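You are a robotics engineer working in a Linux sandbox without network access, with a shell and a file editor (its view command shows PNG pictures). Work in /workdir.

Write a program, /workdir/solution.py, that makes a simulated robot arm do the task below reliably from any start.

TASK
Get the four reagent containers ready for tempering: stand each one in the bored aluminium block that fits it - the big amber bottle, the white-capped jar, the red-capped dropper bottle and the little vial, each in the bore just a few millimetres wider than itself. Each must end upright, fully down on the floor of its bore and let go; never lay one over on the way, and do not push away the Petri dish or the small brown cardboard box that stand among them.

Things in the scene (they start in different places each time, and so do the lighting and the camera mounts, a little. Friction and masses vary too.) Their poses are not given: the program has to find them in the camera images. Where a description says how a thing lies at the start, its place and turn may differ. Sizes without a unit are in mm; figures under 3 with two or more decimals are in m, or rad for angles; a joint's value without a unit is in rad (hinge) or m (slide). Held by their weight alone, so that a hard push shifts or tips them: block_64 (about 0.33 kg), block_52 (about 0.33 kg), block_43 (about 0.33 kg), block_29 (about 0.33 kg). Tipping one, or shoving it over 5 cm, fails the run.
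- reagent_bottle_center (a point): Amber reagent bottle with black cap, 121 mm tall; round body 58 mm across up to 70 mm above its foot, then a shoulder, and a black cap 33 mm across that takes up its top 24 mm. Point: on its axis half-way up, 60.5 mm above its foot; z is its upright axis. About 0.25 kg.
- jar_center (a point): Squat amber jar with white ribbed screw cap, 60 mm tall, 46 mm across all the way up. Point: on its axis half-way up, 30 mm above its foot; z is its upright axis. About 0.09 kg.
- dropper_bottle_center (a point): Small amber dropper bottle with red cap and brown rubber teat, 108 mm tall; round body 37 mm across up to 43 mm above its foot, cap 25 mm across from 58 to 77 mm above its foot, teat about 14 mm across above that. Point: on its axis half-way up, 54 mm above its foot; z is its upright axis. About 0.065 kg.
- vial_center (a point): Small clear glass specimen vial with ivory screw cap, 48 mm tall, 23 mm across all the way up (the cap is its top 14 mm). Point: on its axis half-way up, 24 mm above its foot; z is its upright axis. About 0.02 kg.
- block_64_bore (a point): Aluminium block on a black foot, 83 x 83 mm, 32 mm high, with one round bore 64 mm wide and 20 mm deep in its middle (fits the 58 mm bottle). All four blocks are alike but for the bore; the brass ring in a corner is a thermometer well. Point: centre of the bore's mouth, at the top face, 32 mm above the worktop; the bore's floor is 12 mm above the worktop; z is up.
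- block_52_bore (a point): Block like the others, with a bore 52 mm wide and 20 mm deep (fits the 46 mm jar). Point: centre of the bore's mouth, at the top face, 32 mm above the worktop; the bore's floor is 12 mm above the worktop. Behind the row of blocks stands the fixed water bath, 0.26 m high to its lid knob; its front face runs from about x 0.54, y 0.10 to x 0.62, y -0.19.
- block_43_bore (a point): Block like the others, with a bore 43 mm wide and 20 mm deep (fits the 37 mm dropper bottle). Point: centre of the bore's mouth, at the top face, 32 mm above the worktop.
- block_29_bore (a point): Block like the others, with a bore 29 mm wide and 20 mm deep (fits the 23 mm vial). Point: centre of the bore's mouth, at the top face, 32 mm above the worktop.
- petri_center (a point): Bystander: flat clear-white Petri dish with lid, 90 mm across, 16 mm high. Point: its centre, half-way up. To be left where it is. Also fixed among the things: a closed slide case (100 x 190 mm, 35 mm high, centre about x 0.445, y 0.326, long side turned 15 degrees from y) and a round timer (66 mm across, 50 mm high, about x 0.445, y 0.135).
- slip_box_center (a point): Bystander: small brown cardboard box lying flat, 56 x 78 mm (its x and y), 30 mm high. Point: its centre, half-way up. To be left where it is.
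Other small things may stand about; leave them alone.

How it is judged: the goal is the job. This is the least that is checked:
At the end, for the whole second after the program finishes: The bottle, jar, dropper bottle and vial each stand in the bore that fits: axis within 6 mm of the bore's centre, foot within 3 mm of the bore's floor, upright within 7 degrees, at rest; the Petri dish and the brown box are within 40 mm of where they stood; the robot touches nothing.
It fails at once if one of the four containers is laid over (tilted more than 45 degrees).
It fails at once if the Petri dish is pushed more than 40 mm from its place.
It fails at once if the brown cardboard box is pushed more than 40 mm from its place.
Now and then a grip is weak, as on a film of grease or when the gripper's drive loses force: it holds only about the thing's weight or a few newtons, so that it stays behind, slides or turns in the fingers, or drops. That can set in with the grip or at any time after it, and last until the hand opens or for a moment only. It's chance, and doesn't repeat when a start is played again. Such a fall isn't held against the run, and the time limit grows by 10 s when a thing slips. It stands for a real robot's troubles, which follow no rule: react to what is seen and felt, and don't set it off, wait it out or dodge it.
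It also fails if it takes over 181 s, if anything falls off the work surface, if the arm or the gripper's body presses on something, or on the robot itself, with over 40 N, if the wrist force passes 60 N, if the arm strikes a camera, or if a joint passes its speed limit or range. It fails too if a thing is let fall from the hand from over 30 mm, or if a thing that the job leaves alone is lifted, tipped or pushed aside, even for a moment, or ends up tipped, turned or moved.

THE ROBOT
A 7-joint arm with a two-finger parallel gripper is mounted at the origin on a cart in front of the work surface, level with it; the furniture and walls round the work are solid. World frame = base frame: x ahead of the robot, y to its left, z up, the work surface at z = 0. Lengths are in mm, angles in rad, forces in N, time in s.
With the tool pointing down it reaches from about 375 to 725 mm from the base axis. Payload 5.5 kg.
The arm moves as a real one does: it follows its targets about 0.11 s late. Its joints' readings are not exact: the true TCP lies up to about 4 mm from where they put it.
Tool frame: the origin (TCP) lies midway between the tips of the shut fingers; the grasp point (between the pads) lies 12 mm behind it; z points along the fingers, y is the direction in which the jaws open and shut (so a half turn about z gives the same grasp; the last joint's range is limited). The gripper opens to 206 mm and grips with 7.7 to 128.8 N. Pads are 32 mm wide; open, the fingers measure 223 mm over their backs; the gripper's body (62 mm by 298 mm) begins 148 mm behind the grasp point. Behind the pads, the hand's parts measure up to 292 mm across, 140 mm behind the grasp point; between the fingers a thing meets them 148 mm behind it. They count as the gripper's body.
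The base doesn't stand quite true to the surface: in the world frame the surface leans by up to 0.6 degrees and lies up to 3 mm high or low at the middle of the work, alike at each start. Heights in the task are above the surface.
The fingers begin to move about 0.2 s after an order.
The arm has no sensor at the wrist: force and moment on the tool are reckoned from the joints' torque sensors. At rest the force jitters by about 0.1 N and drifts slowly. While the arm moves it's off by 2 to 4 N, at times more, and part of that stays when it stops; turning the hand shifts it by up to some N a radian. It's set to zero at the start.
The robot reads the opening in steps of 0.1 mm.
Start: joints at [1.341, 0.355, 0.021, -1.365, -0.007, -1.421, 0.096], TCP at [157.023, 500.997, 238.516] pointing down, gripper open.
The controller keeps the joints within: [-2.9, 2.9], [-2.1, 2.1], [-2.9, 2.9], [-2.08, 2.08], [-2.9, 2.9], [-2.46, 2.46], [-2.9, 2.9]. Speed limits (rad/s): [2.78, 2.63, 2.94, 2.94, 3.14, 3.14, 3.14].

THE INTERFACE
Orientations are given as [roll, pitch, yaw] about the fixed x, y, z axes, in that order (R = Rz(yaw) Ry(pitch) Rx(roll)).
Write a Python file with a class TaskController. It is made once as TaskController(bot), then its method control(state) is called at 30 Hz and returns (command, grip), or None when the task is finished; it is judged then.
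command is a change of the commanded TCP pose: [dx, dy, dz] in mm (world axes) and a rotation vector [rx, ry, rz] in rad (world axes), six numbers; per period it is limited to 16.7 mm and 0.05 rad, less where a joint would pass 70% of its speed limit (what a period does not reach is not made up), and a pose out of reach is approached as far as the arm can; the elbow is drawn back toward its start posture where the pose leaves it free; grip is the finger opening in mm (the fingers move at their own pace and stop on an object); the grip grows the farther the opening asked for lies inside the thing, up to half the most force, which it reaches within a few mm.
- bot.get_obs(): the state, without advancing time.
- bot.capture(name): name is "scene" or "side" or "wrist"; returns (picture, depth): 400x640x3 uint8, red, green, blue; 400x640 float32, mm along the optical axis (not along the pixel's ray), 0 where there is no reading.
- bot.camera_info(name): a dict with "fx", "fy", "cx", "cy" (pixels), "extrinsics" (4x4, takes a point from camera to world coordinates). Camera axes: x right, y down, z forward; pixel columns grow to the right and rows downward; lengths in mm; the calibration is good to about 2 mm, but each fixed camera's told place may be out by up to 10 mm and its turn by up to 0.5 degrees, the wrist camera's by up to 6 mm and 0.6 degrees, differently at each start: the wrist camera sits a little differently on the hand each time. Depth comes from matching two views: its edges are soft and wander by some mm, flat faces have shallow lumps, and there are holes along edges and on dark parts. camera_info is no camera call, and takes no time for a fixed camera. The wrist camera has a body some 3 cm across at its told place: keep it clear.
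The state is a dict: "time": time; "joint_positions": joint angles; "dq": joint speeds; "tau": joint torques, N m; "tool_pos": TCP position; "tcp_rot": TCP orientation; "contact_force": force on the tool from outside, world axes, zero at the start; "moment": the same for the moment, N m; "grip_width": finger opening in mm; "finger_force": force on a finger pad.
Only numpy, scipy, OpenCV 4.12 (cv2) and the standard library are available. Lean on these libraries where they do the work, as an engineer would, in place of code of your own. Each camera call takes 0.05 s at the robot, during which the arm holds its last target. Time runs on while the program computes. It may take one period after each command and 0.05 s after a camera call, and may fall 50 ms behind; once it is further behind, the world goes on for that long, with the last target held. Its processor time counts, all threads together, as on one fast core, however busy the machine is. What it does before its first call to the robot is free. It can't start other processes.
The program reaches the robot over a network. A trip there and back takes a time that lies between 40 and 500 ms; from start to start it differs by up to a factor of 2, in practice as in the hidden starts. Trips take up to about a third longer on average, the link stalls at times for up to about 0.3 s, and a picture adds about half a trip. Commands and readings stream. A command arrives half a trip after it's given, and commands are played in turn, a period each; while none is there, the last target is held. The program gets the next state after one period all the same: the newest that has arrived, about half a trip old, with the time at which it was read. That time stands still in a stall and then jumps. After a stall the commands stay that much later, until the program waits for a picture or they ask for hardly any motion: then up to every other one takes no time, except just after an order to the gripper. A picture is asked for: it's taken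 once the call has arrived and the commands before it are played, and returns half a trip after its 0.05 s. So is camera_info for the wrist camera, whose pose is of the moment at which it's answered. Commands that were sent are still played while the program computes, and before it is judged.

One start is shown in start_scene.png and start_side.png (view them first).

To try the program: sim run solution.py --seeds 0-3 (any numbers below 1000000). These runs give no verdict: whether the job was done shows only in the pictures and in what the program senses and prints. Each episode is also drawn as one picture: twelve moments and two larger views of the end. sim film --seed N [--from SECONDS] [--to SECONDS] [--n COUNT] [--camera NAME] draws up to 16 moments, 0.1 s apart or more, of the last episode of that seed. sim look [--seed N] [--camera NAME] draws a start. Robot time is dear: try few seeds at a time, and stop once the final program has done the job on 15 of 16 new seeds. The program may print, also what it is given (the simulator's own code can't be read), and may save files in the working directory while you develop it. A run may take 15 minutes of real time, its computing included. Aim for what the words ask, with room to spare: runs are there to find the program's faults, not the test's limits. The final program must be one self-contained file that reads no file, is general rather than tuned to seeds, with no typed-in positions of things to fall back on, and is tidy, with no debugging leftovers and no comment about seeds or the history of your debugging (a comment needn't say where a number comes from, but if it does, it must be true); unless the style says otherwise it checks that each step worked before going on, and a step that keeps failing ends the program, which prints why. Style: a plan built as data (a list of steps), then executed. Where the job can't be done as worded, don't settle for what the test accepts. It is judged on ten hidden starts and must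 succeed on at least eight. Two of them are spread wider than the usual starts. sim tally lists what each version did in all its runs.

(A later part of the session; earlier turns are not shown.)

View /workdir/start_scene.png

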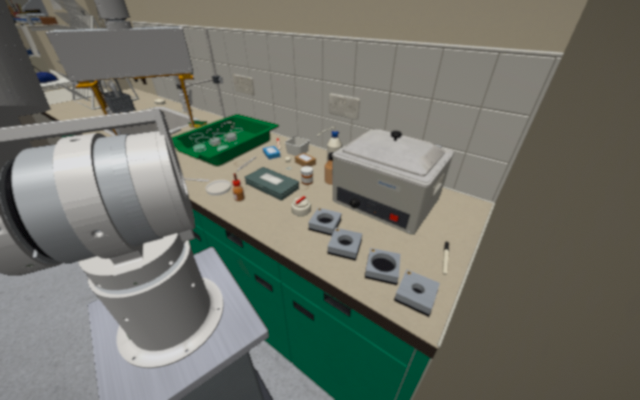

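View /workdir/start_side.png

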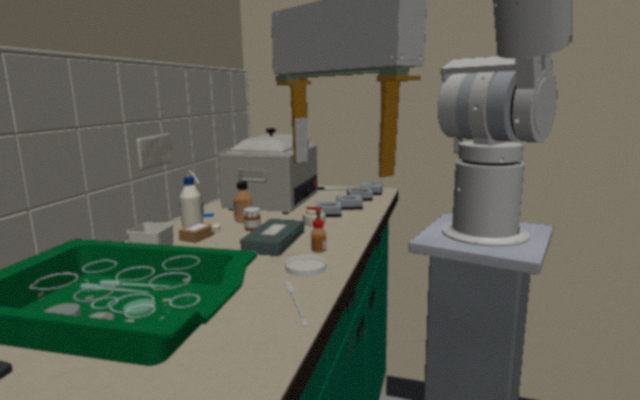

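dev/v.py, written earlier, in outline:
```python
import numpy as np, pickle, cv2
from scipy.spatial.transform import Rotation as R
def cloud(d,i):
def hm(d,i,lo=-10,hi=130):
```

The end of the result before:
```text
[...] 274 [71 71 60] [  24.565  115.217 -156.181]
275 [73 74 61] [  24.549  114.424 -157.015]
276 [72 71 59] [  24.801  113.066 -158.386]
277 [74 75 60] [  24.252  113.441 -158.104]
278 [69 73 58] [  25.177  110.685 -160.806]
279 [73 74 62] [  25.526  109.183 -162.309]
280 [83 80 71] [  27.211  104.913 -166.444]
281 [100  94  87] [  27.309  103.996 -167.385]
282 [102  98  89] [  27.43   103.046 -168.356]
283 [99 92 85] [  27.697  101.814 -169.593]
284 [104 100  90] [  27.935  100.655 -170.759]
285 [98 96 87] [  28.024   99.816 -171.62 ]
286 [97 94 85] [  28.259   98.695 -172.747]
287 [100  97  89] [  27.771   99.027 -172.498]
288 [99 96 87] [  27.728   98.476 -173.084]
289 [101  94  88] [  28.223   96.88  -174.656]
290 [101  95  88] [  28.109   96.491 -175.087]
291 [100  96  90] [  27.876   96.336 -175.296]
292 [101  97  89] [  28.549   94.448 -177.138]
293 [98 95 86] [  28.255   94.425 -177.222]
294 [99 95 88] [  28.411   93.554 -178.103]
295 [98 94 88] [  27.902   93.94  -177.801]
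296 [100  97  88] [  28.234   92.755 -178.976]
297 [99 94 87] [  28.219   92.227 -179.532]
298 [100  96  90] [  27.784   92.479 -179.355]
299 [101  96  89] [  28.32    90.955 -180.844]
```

```bash
cd /workdir; cat > solution.py <<'E'
"""Stand four reagent containers in the bored blocks that fit them.

The wrist camera does all the measuring. It is first calibrated against the
hand, then maps the bench; from the map a plan (a list of steps) is built and
executed. Lengths are in mm, angles in rad, forces in N, times in s.
"""
from collections import Counter
from dataclasses import dataclass
from typing import Callable, Optional

import cv2
import numpy as np
from scipy.optimize import least_squares
from scipy.spatial.transform import Rotation

RATE = 30.0
UP = np.array([0.0, 0.0, 1.0])
ATTEMPTS = 4

BLOCK_HEIGHT = 32.0
BORE_DEPTH = 20.0

# The hand, in the tool frame.
PAD_HALF_WIDTH = 16.0
FINGER_THICKNESS = 10.0
BODY_HALF_SIZE = (31.0, 149.0)
BODY_EDGE_Z = -167.5

# Viewpoints (x, y, z, yaw) from which the wrist camera covers the arm's reach.
SURVEY = [(420.0, 390.0, 280.0, 0.5), (470.0, 190.0, 280.0, 0.26), (380.0, -130.0, 240.0, 0.26)]


class StepFailed(Exception):
    """A step did not have the effect it should have."""


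@dataclass(frozen=True)
class Container:
    name: str
    outline: tuple      # (radius, height) corners of what the depth camera sees, from the top down
    radius: float
    cap_radius: float
    cap_top: float
    cap_colour: str
    bore: float         # diameter of the bore that fits
    tip_heights: tuple  # heights of the finger tips above the foot in a grasp, best first

    @property
    def height(self):
        return self.outline[0][1]


CONTAINERS = (
    Container("bottle", ((0, 121), (16.5, 121), (16.5, 90), (24, 80), (29, 70), (29, 0)),
              29.0, 16.5, 121.0, "black", 64.0, (34.0, 44.0, 54.0)),
    Container("jar", ((0, 60), (23, 60), (23, 0)),
              23.0, 23.0, 60.0, "white", 52.0, (27.0, 35.0, 43.0)),
    Container("dropper bottle", ((0, 108), (5, 106), (7, 98), (6, 77), (12.5, 77), (12.5, 55), (18.5, 44), (18.5, 0)),
              18.5, 12.5, 77.0, "red", 43.0, (26.0, 31.0)),
    Container("vial", ((0, 48), (11.5, 48), (11.5, 34)),
              11.5, 11.5, 48.0, "white", 29.0, (26.0, 33.0, 38.0)),
)


# ---------------------------------------------------------------- geometry

@dataclass
class Pose:
    position: np.ndarray
    rotation: Rotation

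    def apply(self, points):
        return np.asarray(points) @ self.rotation.as_matrix().T + self.position

    def inverse(self):
        back = self.rotation.inv()
        return Pose(-back.apply(self.position), back)

    def __mul__(self, other):
        return Pose(self.apply(other.position), self.rotation * other.rotation)


@dataclass
class Placement:
    """Where a container is: the centre of its foot, and its axis."""
    foot: np.ndarray
    axis: np.ndarray

    def moved(self, pose):
        return Placement(pose.apply(self.foot), pose.rotation.apply(self.axis))

    def at(self, height):
        return self.foot + height * self.axis

    @property
    def tilt(self):
        return np.arccos(np.clip(self.axis[2], -1, 1))


def pointing_down(yaw):
    return Rotation.from_euler("xyz", [np.pi, 0.0, yaw])


def wrap(angle):
    return (angle + np.pi) % (2 * np.pi) - np.pi


def unit(vector):
    return vector / np.linalg.norm(vector)


def ease(fraction):
    """Minimum-jerk progress from 0 to 1."""
    s = np.clip(fraction, 0, 1)
    return s ** 3 * (10 - 15 * s + 6 * s * s)


def ring(count):
    angles = np.linspace(0, 2 * np.pi, count, endpoint=False)
    return np.stack([np.cos(angles), np.sin(angles), np.zeros(count)], axis=1)


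def thin(points, count):
    return points[::max(1, len(points) // count)]


# ---------------------------------------------------------------- vision

@dataclass
class Picture:
    rgb: np.ndarray
    depth: np.ndarray
    tool: Pose
    opening: float


class WristCamera:
    def __init__(self, info, tool):
        self.focal = np.array([info["fx"], info["fy"]])
        self.centre = np.array([info["cx"], info["cy"]])
        told = np.array(info["extrinsics"])
        self.mount = tool.inverse() * Pose(told[:3, 3], Rotation.from_matrix(told[:3, :3]))
        rows, columns = np.mgrid[:400, :640]
        self.rays = np.dstack([(np.dstack([columns, rows]) - self.centre) / self.focal, np.ones(rows.shape)])

    def tool_points(self, depth):
        return self.mount.apply(self.rays * depth[..., None])

    def colours(self, rgb, tool_points):
        """The picture's colours where a 2D array of tool-frame points appears."""
        seen = self.mount.inverse().apply(tool_points)
        pixels = (seen[..., :2] / seen[..., 2:] * self.focal + self.centre).astype(np.float32)
        return cv2.remap(rgb.astype(np.float32), pixels, None, cv2.INTER_CUBIC, borderMode=cv2.BORDER_REPLICATE)

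    def calibrate(self, pictures):
        """Correct the mount so that the hand's flat faces appear where they are."""
        clouds = [(self.tool_points(p.depth)[p.depth > 0], p.opening / 2) for p in pictures]
        clouds = [(cloud[cloud[:, 2] < 0], half) for cloud, half in clouds]
        fix = Pose(np.zeros(3), Rotation.identity())
        for window in (9.0, 3.0, 2.0):
            faces = []  # points, the axis normal to their face, the face's coordinate
            for cloud, half in clouds:
                x, y, z = fix.apply(cloud).T
                body = (z < -176) & (abs(x - BODY_HALF_SIZE[0]) < window)
                faces.append((thin(cloud[body], 200), 0, BODY_HALF_SIZE[0]))
                if window < 9:
                    edges = (abs(abs(y) - half - 6) < 2.5) & (abs(z + 68) < 36) & (abs(x - PAD_HALF_WIDTH) < window)
                    faces.append((thin(cloud[edges], 200), 0, PAD_HALF_WIDTH))
                for side in (-half, half):
                    pad = (abs(y - side) < window) & (abs(z + 44) < 30) & (abs(x) < 9)
                    faces.append((thin(cloud[pad], 200), 1, side))

            def pose_of(p):
                return Pose(np.array([p[0], p[1], 0.0]), Rotation.from_rotvec(p[2:] / 100))

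            def misfit(p):
                pose = pose_of(p)
                return np.concatenate([pose.apply(points)[:, axis] - place for points, axis, place in faces])

            fit = least_squares(misfit, np.zeros(5), loss="soft_l1", f_scale=0.4)
            fix = pose_of(fit.x)
        if np.median(abs(fit.fun)) > 1.0 or fix.rotation.magnitude() > 0.04:
            raise StepFailed("the hand does not look as it should in the wrist camera")
        self.mount = fix * self.mount

        # The lower edge of the gripper's body gives the shift along the fingers.
        heights = BODY_EDGE_Z + np.arange(-9, 9, 0.1)
        y, z = np.meshgrid(np.linspace(-40, 40, 60), heights)
        face = np.dstack([np.full(y.shape, BODY_HALF_SIZE[0]), y, z])
        contrast = sum(np.linalg.norm(np.gradient(self.colours(p.rgb, face), axis=0), axis=2).mean(axis=1)
                       for p in pictures if p.opening > 100)
        self.mount.position[2] += BODY_EDGE_Z - heights[np.argmax(contrast)]


class View:
    """One wrist picture as points in the world, with heights above the bench."""

    def __init__(self, camera, picture):
        self.camera, self.rgb, self.tool = camera, picture.rgb, picture.tool
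        self.eye = self.tool.apply(camera.mount.position)
        depth = picture.depth
        in_tool = camera.tool_points(depth)
        self.points = self.tool.apply(in_tool)
        x, y, z = np.moveaxis(in_tool, -1, 0)
        beside_pad = abs(y) - picture.opening / 2
        finger = (z < 4) & (abs(x) < PAD_HALF_WIDTH + 4) & (beside_pad > -2) & (beside_pad < 20)
        hand = (depth > 0) & (finger | (depth < 125))
        self.valid = (depth > 0) & (cv2.dilate(hand.astype(np.uint8), np.ones((7, 7), np.uint8)) == 0)
        # At a soft edge, readings trail from the near surface to the far one.
        nearest = cv2.erode(np.where(depth > 0, depth, np.float32(1e4)), np.ones((5, 5), np.uint8))
        self.solid = self.valid & (depth - nearest < 16)
        self.plane = self._fit_bench()
        self.height = np.where(self.valid, self.points[..., 2] - self.bench_z(self.points), -1e3)

    def _fit_bench(self):
        points = thin(self.points[self.valid & (abs(self.points[..., 2]) < 14)], 4000)
        if len(points) < 200:
            raise StepFailed("the bench is not in view")
        terms = np.column_stack([points[:, :2], np.ones(len(points))])
        plane = np.array([0.0, 0.0, np.median(points[:, 2])])
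        for band in (7.0, 4.0, 2.5, 2.0):
            close = abs(terms @ plane - points[:, 2]) < band
            plane = np.linalg.lstsq(terms[close], points[close, 2], rcond=None)[0]
        return plane

    def bench_z(self, points):
        return points[..., :2] @ self.plane[:2] + self.plane[2]

    def above_bench(self, point, height):
        return np.array([point[0], point[1], self.bench_z(point) + height])

    def depth_gap(self, points):
        """How far in front of each point the camera sees something; large where it sees nothing."""
        seen = (self.tool * self.camera.mount).inverse().apply(points)
        pixels = np.rint(seen[:, :2] / seen[:, 2:] * self.camera.focal + self.camera.centre).astype(int)
        column, row = np.clip(pixels, 0, [639, 399]).T
        gap = np.linalg.norm(points - self.eye, axis=1) - np.linalg.norm(self.points[row, column] - self.eye, axis=1)
        return np.where(self.valid[row, column] & (column == pixels[:, 0]) & (row == pixels[:, 1]), gap, 1e3)

    def fit_rim(self, centre, radius, search, axis=UP, free_radius=False, darker_inside=False):
        """Fit a circular edge to the colour picture: its centre, its radius and the share of it seen."""
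        spokes = Rotation.align_vectors([axis], [UP])[0].apply(ring(72))
        spokes = spokes[self.depth_gap(centre + (radius + 1) * spokes) < 12]
        if len(spokes) < 12:
            return centre, radius, 0.0
        radii = radius + np.arange(-search, search, 0.2)
        samples = centre + spokes[:, None] * radii[None, :, None]
        slope = np.gradient(self.camera.colours(self.rgb, self.tool.inverse().apply(samples)), axis=1)
        contrast = slope.sum(axis=2) if darker_inside else np.linalg.norm(slope, axis=2)
        edge = np.argmax(contrast, axis=1)
        found = (edge > 0) & (edge < len(radii) - 1)
        if found.sum() < 12:
            return centre, radius, 0.0
        points = samples[np.arange(len(spokes)), edge][found]

        def misfit(p):
            return np.r_[np.linalg.norm(points - p[:3], axis=1) - p[3],
                         10 * (p[:3] - centre) @ axis, (0.0 if free_radius else 3.0) * (p[3] - radius)]

        fit = least_squares(misfit, np.r_[centre, radius], loss="cauchy", f_scale=0.4)
        return fit.x[:3], fit.x[3], np.sum(abs(fit.fun[:-2]) < 0.8) / 72


def surface_distance(container, placement, points, eye):
    """Signed distance of points from a container, and whether the surface there faces the eye."""
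    offset = points - placement.foot
    along = offset @ placement.axis
    outward = offset - along[:, None] * placement.axis
    radial = np.linalg.norm(outward, axis=1) + 1e-9
    corners = np.array(container.outline, float)
    sides = np.diff(corners, axis=0)
    lengths = np.linalg.norm(sides, axis=1)
    reach = np.stack([radial, along], axis=1)[:, None] - corners[:-1]
    reach -= np.clip((reach * sides).sum(axis=2) / lengths ** 2, 0, 1)[..., None] * sides
    side = np.argmin((reach ** 2).sum(axis=2), axis=1)
    reach = reach[np.arange(len(points)), side]
    normal = (sides[:, ::-1] * [-1, 1] / lengths[:, None])[side]
    distance = np.copysign(np.linalg.norm(reach, axis=1), (reach * normal).sum(axis=1))
    facing = normal[:, :1] * outward / radial[:, None] + normal[:, 1:] * placement.axis
    return distance, facing @ unit(eye - placement.at(container.height / 2)) > 0.05


def fit_container(view, container, guess, turn_axes=(), windows=(8.0, 3.5)):
    """Fit a container's shape to the depth points near a guess; None if too few lie on it."""
    middle = guess.at(container.height / 2)
    cloud = view.points[view.solid & (view.height > 4)]
    cloud = thin(cloud[((cloud - middle) ** 2).sum(axis=1) < (container.height / 2 + 25) ** 2], 4000)
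    turn_axes = np.reshape(turn_axes, (-1, 3))

    def placement_of(p):
        axis = Rotation.from_rotvec(p[3:] @ turn_axes / 50).apply(guess.axis)
        return Placement(middle + p[:3] - axis * container.height / 2, axis)

    p = np.zeros(3 + len(turn_axes))
    for window in windows:
        distance, facing = surface_distance(container, placement_of(p), cloud, view.eye)
        points = thin(cloud[facing & (abs(distance) < window)], 600)
        if len(points) < 30:
            return None
        p = least_squares(lambda q: np.r_[surface_distance(container, placement_of(q), points, view.eye)[0], 0.2 * q],
                          p, loss="soft_l1", f_scale=0.7, max_nfev=12).x
    placement = placement_of(p)
    if container.cap_top == container.height and container.cap_colour == "white":
        top = placement.at(container.height)
        rim, _, share = view.fit_rim(top, container.cap_radius - 0.5, 3.5, placement.axis)
        if share > 0.3:
            placement.foot = placement.foot + rim - top
    return placement


def has_colour(pixels, name):
    red, green, blue = np.median(pixels, axis=0) + 1.0
    if name == "red":
        return red > 1.5 * green
    if name == "black":
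        return max(red, green, blue) < 120
    return min(red, green) > 90 and red < 1.3 * green and green < 1.3 * red and blue < 1.25 * red


def find_standing(view, container, base=0.0):
    """Places where a view shows the container upright, its foot at `base` above the bench."""
    height = view.height - base
    band = view.solid & (height > container.cap_top - 4.5) & (height < container.height + 6)
    band = cv2.morphologyEx(band.astype(np.uint8), cv2.MORPH_CLOSE, np.ones((3, 3), np.uint8))
    count, labels, stats, _ = cv2.connectedComponentsWithStats(band)
    tall = view.points[view.solid & (height > container.height + 8)]
    places = []
    for label in range(1, count):
        if not 25 < stats[label, cv2.CC_STAT_AREA] < 6000:
            continue
        blob = (labels == label) & view.solid
        outline = cv2.convexHull(view.points[blob][:, :2].astype(np.float32))
        centre, sides, _ = cv2.minAreaRect(outline)
        size = 2 * container.cap_radius
        if (min(sides) < 0.7 * size - 1 or max(sides) > 1.15 * size + 7
                or abs(np.percentile(height[blob], 97) - container.height) > 9
                or not has_colour(view.rgb[blob], container.cap_colour)
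                or np.sum(np.linalg.norm(tall[:, :2] - centre, axis=1) < container.cap_radius + 5) > 10):
            continue
        place = fit_container(view, container, Placement(view.above_bench(np.array(centre), base), UP))
        if place is not None:
            places.append(place)
    return places


def find_bores(view):
    """Centre of the mouth and diameter of each empty bore that a view shows whole."""
    top = (abs(view.height - BLOCK_HEIGHT) < 5).astype(np.uint8)
    top = cv2.morphologyEx(top, cv2.MORPH_CLOSE, np.ones((3, 3), np.uint8))
    contours, links = cv2.findContours(top, cv2.RETR_CCOMP, cv2.CHAIN_APPROX_NONE)
    bores = []
    for contour, link in zip(contours, links[0] if contours else ()):
        column, row = contour[:, 0].T
        seen = view.valid[row, column]
        if link[3] < 0 or seen.sum() < 25:
            continue
        edge = view.points[row, column][seen, :2].astype(np.float32)
        centre, sides, _ = cv2.fitEllipse(edge)
        if not (22 < min(sides) and max(sides) < 76 and min(sides) > 0.75 * max(sides)):
            continue
        mouth = view.above_bench(np.array(centre), BLOCK_HEIGHT)
        if view.depth_gap(mouth[None])[0] > -8 and view.depth_gap(mouth[None] + 1.5)[0] > -8:
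            continue
        mouth, radius, share = view.fit_rim(mouth, np.mean(sides) / 2 - 1, 5.0, free_radius=True, darker_inside=True)
        if share > 0.5:
            bores.append((mouth, 2 * radius))
    return bores


# ---------------------------------------------------------------- obstacles

class HeightMap:
    """Top of whatever stands at each place; a thing taller than the water bath counts as a wall."""
    CELL = 3.0
    ORIGIN = np.array([-100.0, -700.0])
    SHAPE = (380, 540)
    WALL = 275.0

    def __init__(self, views):
        self.top = np.zeros(self.SHAPE, np.float32)
        bench = np.zeros(self.SHAPE, np.uint8)
        for view in views:
            points = view.points[view.solid & (view.height > -8)]
            points = points[np.linalg.norm(points[:, :2], axis=1) > 230]  # not the robot's own base
            np.maximum.at(self.top, self.cells(points), points[:, 2].astype(np.float32))
            bench[self.cells(points)] = 1
        self.top[self.top > self.WALL] = 2000.0
        self.inland = cv2.distanceTransform(cv2.morphologyEx(bench, cv2.MORPH_CLOSE, self.disc(45)),
                                            cv2.DIST_L2, 3) * self.CELL

    def cells(self, points):
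        index = ((points[..., :2] - self.ORIGIN) / self.CELL).astype(np.int32)
        return np.clip(index[..., 0], 0, self.SHAPE[0] - 1), np.clip(index[..., 1], 0, self.SHAPE[1] - 1)

    def disc(self, radius):
        size = 2 * round(radius / self.CELL) + 1
        return cv2.getStructuringElement(cv2.MORPH_ELLIPSE, (size, size))

    def footprint(self, centre, radius):
        row, column = self.cells(centre)
        return cv2.circle(np.zeros(self.SHAPE, np.uint8), (int(column), int(row)), round(radius / self.CELL), 1, -1) > 0

    def erase(self, container, placement):
        self.top[self.footprint(placement.foot, container.radius + 11)] = max(placement.foot[2], 0.0)

    def grown(self, margin, others):
        """The map with the given containers added and everything widened by a margin."""
        top = self.top.copy()
        for container, placement in others:
            for height in np.linspace(0, container.height, 6):
                centre = placement.at(height)
                area = self.footprint(centre, container.radius)
                top[area] = np.maximum(top[area], centre[2] + container.radius * np.sin(placement.tilt))
        return cv2.dilate(top, self.disc(margin))

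    def lowest_z(self, grown, shape, xy, yaw):
        """Lowest TCP height at which tool-frame points clear a grown map, the tool pointing down."""
        cos, sin = np.cos(yaw)[..., None], np.sin(yaw)[..., None]
        offsets = np.stack([cos * shape[:, 0] + sin * shape[:, 1], sin * shape[:, 0] - cos * shape[:, 1]], axis=-1)
        return (grown[self.cells(xy[..., None, :] + offsets)] + shape[:, 2]).max(axis=-1)


def hand_shape(opening):
    """Tool-frame points on the underside of the hand, the parts behind the fingers set a little low."""
    def outline(x, y, half_x, half_y, z):
        xs = x + np.linspace(-half_x, half_x, int(half_x / 7) + 2)
        ys = y + np.linspace(-half_y, half_y, int(half_y / 7) + 2)
        return [(a, b, z) for a in xs for b in ys if a in xs[[0, -1]] or b in ys[[0, -1]]]

    half = FINGER_THICKNESS / 2
    points = outline(0, 0, *BODY_HALF_SIZE, -146.0) + outline(73, 10, 20, 20, -232.0)
    points += [(0, y, -146.0) for y in np.linspace(-130, 130, 11)]
    points += list(65 * ring(16) - [0, 0, 260])
    for side in (-1, 1):
        points += outline(0, side * (opening / 2 + half), PAD_HALF_WIDTH, half, 0.0)
    return np.array(points)


def held_shape(container, in_hand):
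    """Tool-frame points on the lower part of a held container."""
    circle = Rotation.align_vectors([in_hand.axis], [UP])[0].apply(container.radius * ring(12))
    return np.vstack([in_hand.foot + circle, in_hand.foot + circle / 2, in_hand.foot])


def reachable(xy, z, yaw):
    """Whether the arm reaches a pose with the tool pointing down, with room to its joint limits."""
    span = np.hypot(np.linalg.norm(xy, axis=-1), z + 136.0)  # shoulder to wrist
    return (span > 428) & (span < 812) & (abs(yaw - np.arctan2(xy[..., 1], xy[..., 0])) < 2.62)


# ---------------------------------------------------------------- motion

class Arm:
    """Motions as generators that yield one command per control period."""

    def __init__(self, bot):
        self.bot = bot
        self.state = bot.get_obs()
        self.target = self.pose
        self.grip = float(self.state["grip_width"])

    @property
    def pose(self):
        return Pose(np.array(self.state["tool_pos"], float), Rotation.from_euler("xyz", self.state["tcp_rot"]))

    @property
    def yaw(self):
        """Yaw of the target, unwrapped about the direction in which the arm reaches."""
        bearing = np.arctan2(self.target.position[1], self.target.position[0])
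        across = self.target.rotation.apply([0, 1, 0])
        return bearing + wrap(np.arctan2(across[0], -across[1]) - bearing)

    @property
    def force(self):
        return np.array(self.state["contact_force"], float)

    @property
    def opening(self):
        return float(self.state["grip_width"])

    def command(self, pose):
        turn = (pose.rotation * self.target.rotation.inv()).as_rotvec()
        change = np.r_[pose.position - self.target.position, turn]
        self.target = pose
        return change

    def wait(self, duration):
        for _ in range(round(duration * RATE)):
            yield np.zeros(6)

    def follow(self, positions, rotations, speed, watch=None):
        """Run along a path at a mean speed, easing in and out; `watch` may raise to stop it."""
        turns = (rotations[1:] * rotations[:-1].inv()).as_rotvec()
        times = np.hypot(np.linalg.norm(np.diff(positions, axis=0), axis=1) / speed, np.linalg.norm(turns, axis=1) / 0.7)
        times = np.r_[0, np.cumsum(times + 1e-6)]
        periods = int(np.ceil(np.hypot(times[-1], min(0.65, 0.25 + 3 * times[-1])) * RATE))
        for progress in ease(np.arange(1, periods + 1) / periods):
            place = np.interp(progress * times[-1], times, np.arange(len(times)))
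            i = min(int(place), len(turns) - 1)
            if watch:
                watch()
            yield self.command(Pose(positions[i] + (place - i) * (positions[i + 1] - positions[i]),
                                    Rotation.from_rotvec((place - i) * turns[i]) * rotations[i]))

    def move(self, position, speed, rotation=None, watch=None):
        rotations = Rotation.concatenate([self.target.rotation, self.target.rotation if rotation is None else rotation])
        yield from self.follow(np.array([self.target.position, position]), rotations, speed, watch)

    def settle(self, tolerance, watch=None, patience=1.6):
        """Wait until the arm rests at its target; returns whether it does."""
        recent = {}
        for _ in range(round(patience * RATE)):
            yield np.zeros(6)
            if watch:
                watch()
            now, position = self.state["time"], self.pose.position
            recent[now] = position
            window = np.array([p for time, p in recent.items() if time > now - 0.17])
            if (now - min(recent) > 0.16 and len(window) > 2 and np.ptp(window, axis=0).max() < 0.5 * tolerance
                    and np.linalg.norm(position - self.target.position) < tolerance):
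                return True
        return False

    def arrive(self, tolerance, watch=None):
        """Settle, and make up for motion that the robot's own limits cut off."""
        for _ in range(3):
            if (yield from self.settle(tolerance, watch)):
                return
            goal, actual = self.target, self.pose
            if np.linalg.norm(goal.position - actual.position) < max(2.0, tolerance):
                return
            if np.abs(self.state["dq"]).max() < 0.01:
                self.target = actual
                yield from self.move(goal.position, 40, goal.rotation, watch)
        raise StepFailed("the arm does not reach its target")

    def take_picture(self):
        rgb, depth = self.bot.capture("wrist")
        self.state = self.bot.get_obs()
        return Picture(rgb, depth, self.pose, self.opening)

    def force_guard(self, limit):
        """A watch that raises when the force on the tool departs from what it is now."""
        rest = self.force

        def watch():
            if np.linalg.norm(self.force - rest) > limit:
                raise StepFailed("the hand met something")
        return watch


# ---------------------------------------------------------------- the task

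@dataclass
class Step:
    name: str
    action: Callable
    container: Optional[Container] = None
    retry_from: Optional[str] = None  # step of the same container to go back to after a failure


class TaskController:
    def __init__(self, bot):
        self.bot = bot
        self.arm = Arm(bot)
        self.camera = None
        self.map = None
        self.places = {}      # container -> Placement in the world
        self.mouths = {}      # container -> centre of its bore's mouth
        self.held = None      # the container in the hand
        self.in_hand = None   # its Placement in the tool frame
        self.held_width = 0.0
        self.tip_height = 0.0
        self.plan = [Step("survey", self.survey), Step("plan", self.plan_transfers)]
        self.commands = self.execute()

    def control(self, state):
        self.arm.state = state
        command = next(self.commands, None)
        return None if command is None else (command, self.arm.grip)

    # ---- the plan and its execution

    def plan_transfers(self):
        """Fill the farthest block first, so that nothing is carried over a filled one."""
        start = np.mean([place.foot for place in self.places.values()], axis=0)
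        for container in sorted(CONTAINERS, key=lambda c: -np.linalg.norm(self.mouths[c] - start)):
            self.plan += [
                Step("approach", self.approach, container),
                Step("grasp", self.grasp, container, "approach"),
                Step("lift", self.lift, container, "approach"),
                Step("carry", self.carry, container, "approach"),
                Step("insert", self.insert, container, "approach"),
                Step("release", self.release, container, "approach"),
            ]
        yield from ()

    def execute(self):
        failures = Counter()
        index = 0
        while index < len(self.plan):
            step = self.plan[index]
            label = f"{step.name} {step.container.name}" if step.container else step.name
            try:
                yield from (step.action(step.container) if step.container else step.action())
                index += 1
            except StepFailed as reason:
                failures[index] += 1
                print(f"{self.arm.state['time']:.1f} s: step '{label}' failed: {reason}")
                yield from self.arm.wait(1.5)
                return
        print(f"{self.arm.state['time']:.1f} s: all four containers stand in their bores")

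    # ---- helpers

    def look(self, tolerance=1.0, watch=None):
        yield from self.arm.arrive(tolerance, watch)
        return View(self.camera, self.arm.take_picture())

    def obstacles(self, margin, but=None):
        return self.map.grown(margin, [(c, p) for c, p in self.places.items() if c is not but])

    def choose_yaw(self, container, xy, heights, opening, preferred):
        """The yaw and TCP height, among `heights`, with the most room for the hand."""
        bearing = np.arctan2(xy[1], xy[0])
        yaws = bearing + np.radians(np.arange(-150, 151, 3))
        spots, shape = np.tile(xy, (len(yaws), 1)), hand_shape(opening)
        best = None
        for margin in (27, 21, 15, 9, 6, 3):
            lowest = self.map.lowest_z(self.obstacles(margin, container), shape, spots, yaws)
            for rank, z in enumerate(heights):
                for yaw in yaws[(lowest < z - 1) & reachable(spots, max(z, 90.0), yaws)]:
                    cost = 60 / margin + 1.5 * rank + 0.5 * abs(yaw - preferred)
                    if best is None or cost < best[0]:
                        best = (cost, yaw, z)
        if best is None:
            raise StepFailed("there is no room for the hand")
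        return best[1:]

    def travel(self, position, yaw, watch=None):
        """Go to a pose along the lowest short curve that clears everything."""
        arm = self.arm
        start, goal = arm.target.position, np.asarray(position)
        shape = hand_shape(max(arm.opening, arm.grip))
        if self.held:
            shape = np.vstack([shape, held_shape(self.held, self.in_hand)])
        s = np.linspace(0, 1, 41)
        spread = min(1.0, np.linalg.norm(goal[:2] - start[:2]) / 300) * np.arange(-240, 241, 60)
        bends = (start[:2] + goal[:2]) / 2 + np.stack(np.meshgrid(spread, spread), axis=-1).reshape(-1, 1, 2)
        curves = np.outer((1 - s) ** 2, start[:2]) + (2 * s * (1 - s))[:, None] * bends + np.outer(s ** 2, goal[:2])
        lengths = np.linalg.norm(np.diff(curves, axis=1), axis=2).sum(axis=1)
        near_edge = np.clip(60 - self.map.inland[self.map.cells(curves)], 0, None).mean(axis=1)
        best = None
        for margin in (18, 9, 3):
            grown = self.obstacles(margin, self.held)
            for begin, end in ((0, 1), (0, 0.55), (0.45, 1)):
                yaws = arm.yaw + (yaw - arm.yaw) * np.interp(s, [begin, end], [0, 1])
                z = self.map.lowest_z(grown, shape, curves, yaws[None]).max(axis=1) + (13 if self.held else 20)
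                z = np.maximum(z, min(start[2], goal[2]))
                cost = lengths + (6 * z + 10 * near_edge if self.held else 2 * z) + 3000 / margin + 60 * (1 - end + begin)
                cost[~reachable(curves, z[:, None], yaws)[:, 2:-2].all(axis=1) | (z > 330)] = np.inf
                i = np.argmin(cost)
                if np.isfinite(cost[i]) and (best is None or cost[i] < best[0]):
                    best = (cost[i], curves[i], yaws, z[i])
            if best and best[3] < max(start[2], goal[2]) + 40:
                break
        if best is None:
            raise StepFailed("there is no clear path")
        _, curve, yaws, z = best
        if z > start[2] + 1:
            yield from arm.move(np.r_[start[:2], z], 110 if self.held else 170, watch=watch)
        heights = np.interp(s, [0, 1], [arm.target.position[2], max(z, goal[2])])
        rotations = Rotation.concatenate([pointing_down(angle) for angle in yaws])
        yield from arm.follow(np.column_stack([curve, heights]), rotations, 170 if self.held else 230, watch)
        if z > goal[2] + 1:
            yield from arm.move(goal, 110, watch=watch)

    def watch_grip(self):
        if abs(self.arm.opening - self.held_width) > 2.5:
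            raise StepFailed("it slipped in the fingers")

    def measure_in_hand(self, view):
        """Update where the held container sits in the fingers."""
        container = self.held
        seen = fit_container(view, container, self.in_hand.moved(view.tool), [view.tool.rotation.apply([0, 1, 0])])
        if seen is None:
            raise StepFailed("it is no longer where it was in the fingers")
        seen = seen.moved(view.tool.inverse())
        shift = seen.at(container.height) - self.in_hand.at(container.height)
        print("   in hand", container.name, shift.round(2), np.degrees(seen.axis[0]).round(1), self.in_hand.foot.round(1))
        if np.linalg.norm(shift) > 4:
            raise StepFailed("it moved in the fingers")

    # ---- the steps

    def survey(self):
        arm = self.arm
        self.camera = WristCamera(self.bot.camera_info("wrist"), arm.pose)
        pictures = [arm.take_picture()]
        arm.grip = 130.0
        for *position, yaw in SURVEY:
            yield from arm.move(np.array(position), 220, pointing_down(yaw))
            yield from arm.arrive(2.5)
            pictures.append(arm.take_picture())
        self.camera.calibrate(pictures)
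        views = [View(self.camera, picture) for picture in pictures]
        self.map = HeightMap(views)
        bores = [(np.linalg.norm(mouth - view.eye), mouth, size) for view in views for mouth, size in find_bores(view)]
        for container in CONTAINERS:
            sightings = [(np.linalg.norm(place.foot[:2] - view.eye[:2]), place) for view in views
                         for place in find_standing(view, container) if np.linalg.norm(place.foot) < 790]
            fitting = [bore for bore in bores if abs(bore[2] - container.bore) < 4]
            if not sightings or not fitting:
                raise StepFailed(f"the {container.name} or its bore is not in sight")
            self.places[container] = min(sightings, key=lambda sighting: sighting[0])[1]
            self.mouths[container] = min(fitting, key=lambda bore: bore[0])[1]
            self.map.erase(container, self.places[container])

    def approach(self, container):
        """Bring the open hand above the container and find it exactly."""
        arm, foot = self.arm, self.places[container].foot
        opening = 2 * container.radius + 26
        yaw, z = self.choose_yaw(container, foot[:2], foot[2] + np.array(container.tip_heights), opening, 0.6)
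        self.tip_height = z - foot[2]
        arm.grip = opening
        yield from self.travel(foot + (container.height + 22) * UP, yaw)
        view = yield from self.look()
        place = fit_container(view, container, self.places[container], windows=(12.0, 6.0, 3.5))
        if place is None:
            raise StepFailed("it is not where it was seen")
        self.places[container] = Placement(view.above_bench(place.foot, 0.0), UP)

    def grasp(self, container):
        arm, place = self.arm, self.places[container]
        guard = arm.force_guard(14)
        yield from arm.move(place.at(container.height + 10), 60)
        yield from arm.move(place.at(self.tip_height), 70, watch=guard)
        yield from arm.arrive(0.8, guard)
        for arm.grip in np.arange(2 * container.radius + 8, 2 * container.cap_radius - 9, -1.5):
            yield np.zeros(6)
        yield from arm.wait(0.3)
        widths = {}
        for _ in range(round(1.5 * RATE)):
            yield np.zeros(6)
            widths[arm.state["time"]] = arm.opening
            if len(widths) > 4 and np.ptp(list(widths.values())[-5:]) < 0.25 and arm.opening < 2 * container.radius + 3:
                break
        if abs(arm.opening - 2 * container.radius) > 3:
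            raise StepFailed(f"the fingers stopped {arm.opening:.1f} mm apart")
        self.held, self.held_width = container, arm.opening
        self.in_hand = place.moved(arm.pose.inverse())
        self.in_hand.foot[1] = self.in_hand.axis[1] = 0.0

    def lift(self, container):
        yield from self.arm.move(self.arm.target.position + 12 * UP, 40, watch=self.watch_grip)
        self.measure_in_hand((yield from self.look(1.5, self.watch_grip)))

    def tcp_for(self, foot, yaw):
        return foot - pointing_down(yaw).apply(self.in_hand.foot)

    def carry(self, container):
        mouth = self.mouths[container]
        seated = mouth[2] - BORE_DEPTH + self.in_hand.foot[2]
        yaw, _ = self.choose_yaw(container, mouth[:2], [seated + 3], 2 * container.radius + 16, self.arm.yaw)
        yield from self.travel(self.tcp_for(mouth + 20 * UP, yaw), yaw, self.watch_grip)

    def insert(self, container):
        arm = self.arm
        view = yield from self.look(1.0, self.watch_grip)
        self.measure_in_hand(view)
        mouth = view.above_bench(self.mouths[container], BLOCK_HEIGHT)
        for search in (6.0, 2.5):
            mouth, _, share = view.fit_rim(mouth, container.bore / 2, search, darker_inside=True)
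        print("   bore", (mouth - self.mouths[container]).round(2), round(share, 2))
        if share < 0.15:
            raise StepFailed("the bore's rim is not in sight")
        self.mouths[container] = mouth
        yield from arm.move(self.tcp_for(mouth + 5 * UP, arm.yaw), 40, watch=self.watch_grip)
        yield from arm.arrive(0.7, self.watch_grip)
        guard = arm.force_guard(9)
        yield from arm.move(self.tcp_for(mouth - 4 * UP, arm.yaw), 20, watch=guard)
        yield from arm.settle(1.2, guard)
        yield from arm.move(self.tcp_for(mouth - (BORE_DEPTH - 0.5) * UP, arm.yaw), 22)
        yield from arm.settle(1.2, patience=0.7)

    def release(self, container):
        arm, mouth = self.arm, self.mouths[container]
        arm.grip = 2 * container.radius + 16
        for _ in range(round(2 * RATE)):
            yield np.zeros(6)
            if arm.opening > arm.grip - 3:
                break
        self.held = None
        self.places[container] = Placement(mouth - BORE_DEPTH * UP, UP)
        yield from arm.move(self.places[container].at(container.height + 25), 100)
        view = yield from self.look(2.0)
        place = fit_container(view, container, self.places[container])
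        print("   seated", (place.foot - self.places[container].foot).round(2))
E
cat > dev/rec.py <<'E'
"""Development wrapper: runs solution.py and records states and pictures."""
import sys, pickle, os, time, numpy as np
sys.path.insert(0,'/workdir')
import solution
class Bot:
    def __init__(s,b,f): s.b=b; s.f=f
    def get_obs(s): return s.b.get_obs()
    def camera_info(s,n):
        i=s.b.camera_info(n); pickle.dump(('info',i,s.b.get_obs()),s.f); return i
    def capture(s,n):
        r=s.b.capture(n); pickle.dump(('pic',r[0],r[1],s.b.get_obs()),s.f); s.f.flush(); return r
class TaskController:
    def __init__(s,bot):
        name='/workdir/data/r%d_%d.pkl'%(time.time()%1e6,os.getpid()); print('REC',name)
        s.f=open(name,'wb'); s.c=solution.TaskController(Bot(bot,s.f)); s.step=None
    def control(s,st):
        r=s.c.control(st); c=s.c
        fr=c.commands.gi_frame; step=fr.f_locals.get('label') if fr else None
        if step!=s.step: s.step=step; pickle.dump(('step',step,st['time'],{k.name:(v.foot,v.axis) for k,v in c.places.items()},{k.name:v for k,v in c.mouths.items()},None if c.in_hand is None else (c.in_hand.foot,c.in_hand.axis)),s.f)
        pickle.dump(('st',st,c.arm.target.position,c.arm.grip,step),s.f); s.f.flush()
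        return r
E
cat > dev/t1.py <<'E'
from v import *
import sys,time;sys.path.insert(0,'.')
from solution import *
log,V=pickle.load(open('data/p1.pkl','rb'))
def tp(st): return Pose(np.array(st['tool_pos']),R.from_euler('xyz',st['tcp_rot']))
cam=WristCamera(V[0][2],tp(V[0][4]));m0=cam.mount
pics=[Picture(v[0],v[1],tp(v[3]),v[3]['grip_width']) for v in V]
t=time.time();cam.calibrate([pics[k] for k in (0,1,3,4)]);print(time.time()-t,cam.mount.position-m0.position,(cam.mount.rotation*m0.rotation.inv()).as_rotvec(degrees=True))
for k,p in enumerate(pics):
    t=time.time();v=View(cam,p);t1=time.time();print(k,np.degrees(v.plane[:2]),v.bench_z(np.array([450,100.])))
    for m,s in find_bores(v):print('   bore',m,round(s,1))
    for c in CONTAINERS:
        for q in find_standing(v,c):print('  ',c.name,q.foot)
    print('   t',t1-t,time.time()-t1)
M=HeightMap([View(cam,pics[k]) for k in (0,1,2,3)])
cv2.imwrite('pics/a.png',cv2.resize(cv2.applyColorMap(np.clip(M.top[::-1,::-1]*.9,0,255).astype(np.uint8),cv2.COLORMAP_TURBO),None,fx=3,fy=3,interpolation=0))
E
OMP_NUM_THREADS=1 python3 dev/t1.py
```

View /workdir/pics/a.png

```text
0.13207745552062988 [3.016 3.172 0.873] [-0.17   0.157  0.192]
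0 [-0.021  0.196] -3.7143857100579547
   bottle [562.649 337.596  -3.362]
   jar [529.632 457.812  -2.934]
   t 0.01451420783996582 0.06268501281738281
1 [-0.17   0.117] -4.01998983016508
   bore [ 479.179 -104.345   27.48 ] 51.4
   bore [464.722  -5.33   27.721] 43.0
   bottle [562.777 338.481  -4.561]
   jar [528.959 457.84   -4.168]
   dropper bottle [654.422 207.093  -5.624]
   t 0.021088838577270508 0.1024014949798584
2 [-0.116  0.435] -2.7177256964505703
   bore [ 416.187 -192.816   27.137] 28.7
   bore [ 479.802 -101.038   27.694] 51.4
   bore [465.23   -1.917  28.493] 42.4
   bottle [562.216 341.789  -1.876]
   jar [529.608 460.974  -0.397]
   dropper bottle [654.885 211.262  -3.412]
   vial [344.068 239.17   -0.654]
   t 0.011060714721679688 0.12099146842956543
3 [-0.052  0.615] -2.6251010221149276
   bore [ 426.943 -291.441   25.202] 63.7
   bore [ 418.484 -190.505   26.299] 28.9
   bore [482.047 -98.67   27.222] 50.9
   bore [467.235   0.374  28.284] 42.7
   bottle [564.885 344.91   -0.878]
   vial [345.968 242.29   -0.056]
   t 0.01187443733215332 0.0724174976348877
4 [-0.027  0.589] -2.6045783637235287
   bore [ 426.733 -291.798   25.385] 62.9
   bore [ 417.888 -191.03    26.425] 28.9
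   bore [481.351 -99.339  27.337] 51.0
   bore [466.556  -0.607  28.355] 42.5
   vial [345.598 241.996  -0.095]
   t 0.013328313827514648 0.04427027702331543
5 [-0.062  0.529] -2.5178175470357322
   bore [ 416.475 -191.592   26.834] 28.9
   bore [479.878 -99.614  27.607] 52.1
   bore [465.264  -0.891  28.544] 43.2
   t 0.010326862335205078 0.0226442813873291
6 [-0.123  0.546] -2.5698899439795255
   bore [ 479.583 -100.981   27.452] 51.4
   bore [ 415.998 -192.51    26.723] 28.6
   bore [ 424.631 -292.82    25.746] 63.5
   t 0.01207280158996582 0.019867658615112305
7 [-0.123  0.426] -3.0377407193223602
   bore [ 479.721 -101.634   27.405] 51.2
   bore [465.05   -2.799  28.166] 42.4
   vial [344.736 240.234  -0.461]
   t 0.012761592864990234 0.038137197494506836
8 [-0.071  0.427] -3.046187144178829
   bore [ 478.822 -100.546   27.41 ] 51.0
   bore [464.433  -1.703  28.17 ] 42.2
   vial [344.748 238.585  -0.567]
   t 0.015774011611938477 0.03759574890136719
9 [-0.288  0.399] -2.7606451228925266
   bottle [561.639 340.214  -2.326]
   jar [529.339 459.756  -1.473]
   dropper bottle [655.016 209.895  -3.094]
   t 0.013121604919433594 0.09992599487304688
10 [-0.283  0.386] -2.845767152185114
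   bottle [562.052 339.453  -2.755]
   jar [529.642 459.155  -1.679]
   dropper bottle [655.632 209.419  -3.615]
   t 0.01411294937133789 0.09615921974182129
11 [-0.255  0.421] -3.114004151816421
   bottle [561.661 339.941  -2.617]
   jar [529.758 460.431  -1.779]
   dropper bottle [655.436 210.885  -3.381]
   t 0.012533426284790039 0.09037017822265625
12 [-0.129  0.488] -3.0204803973234875
   bottle [561.166 344.443  -1.653]
   jar [528.797 463.519  -0.327]
   vial [344.313 241.072  -0.257]
   t 0.012356758117675781 0.07825875282287598
```

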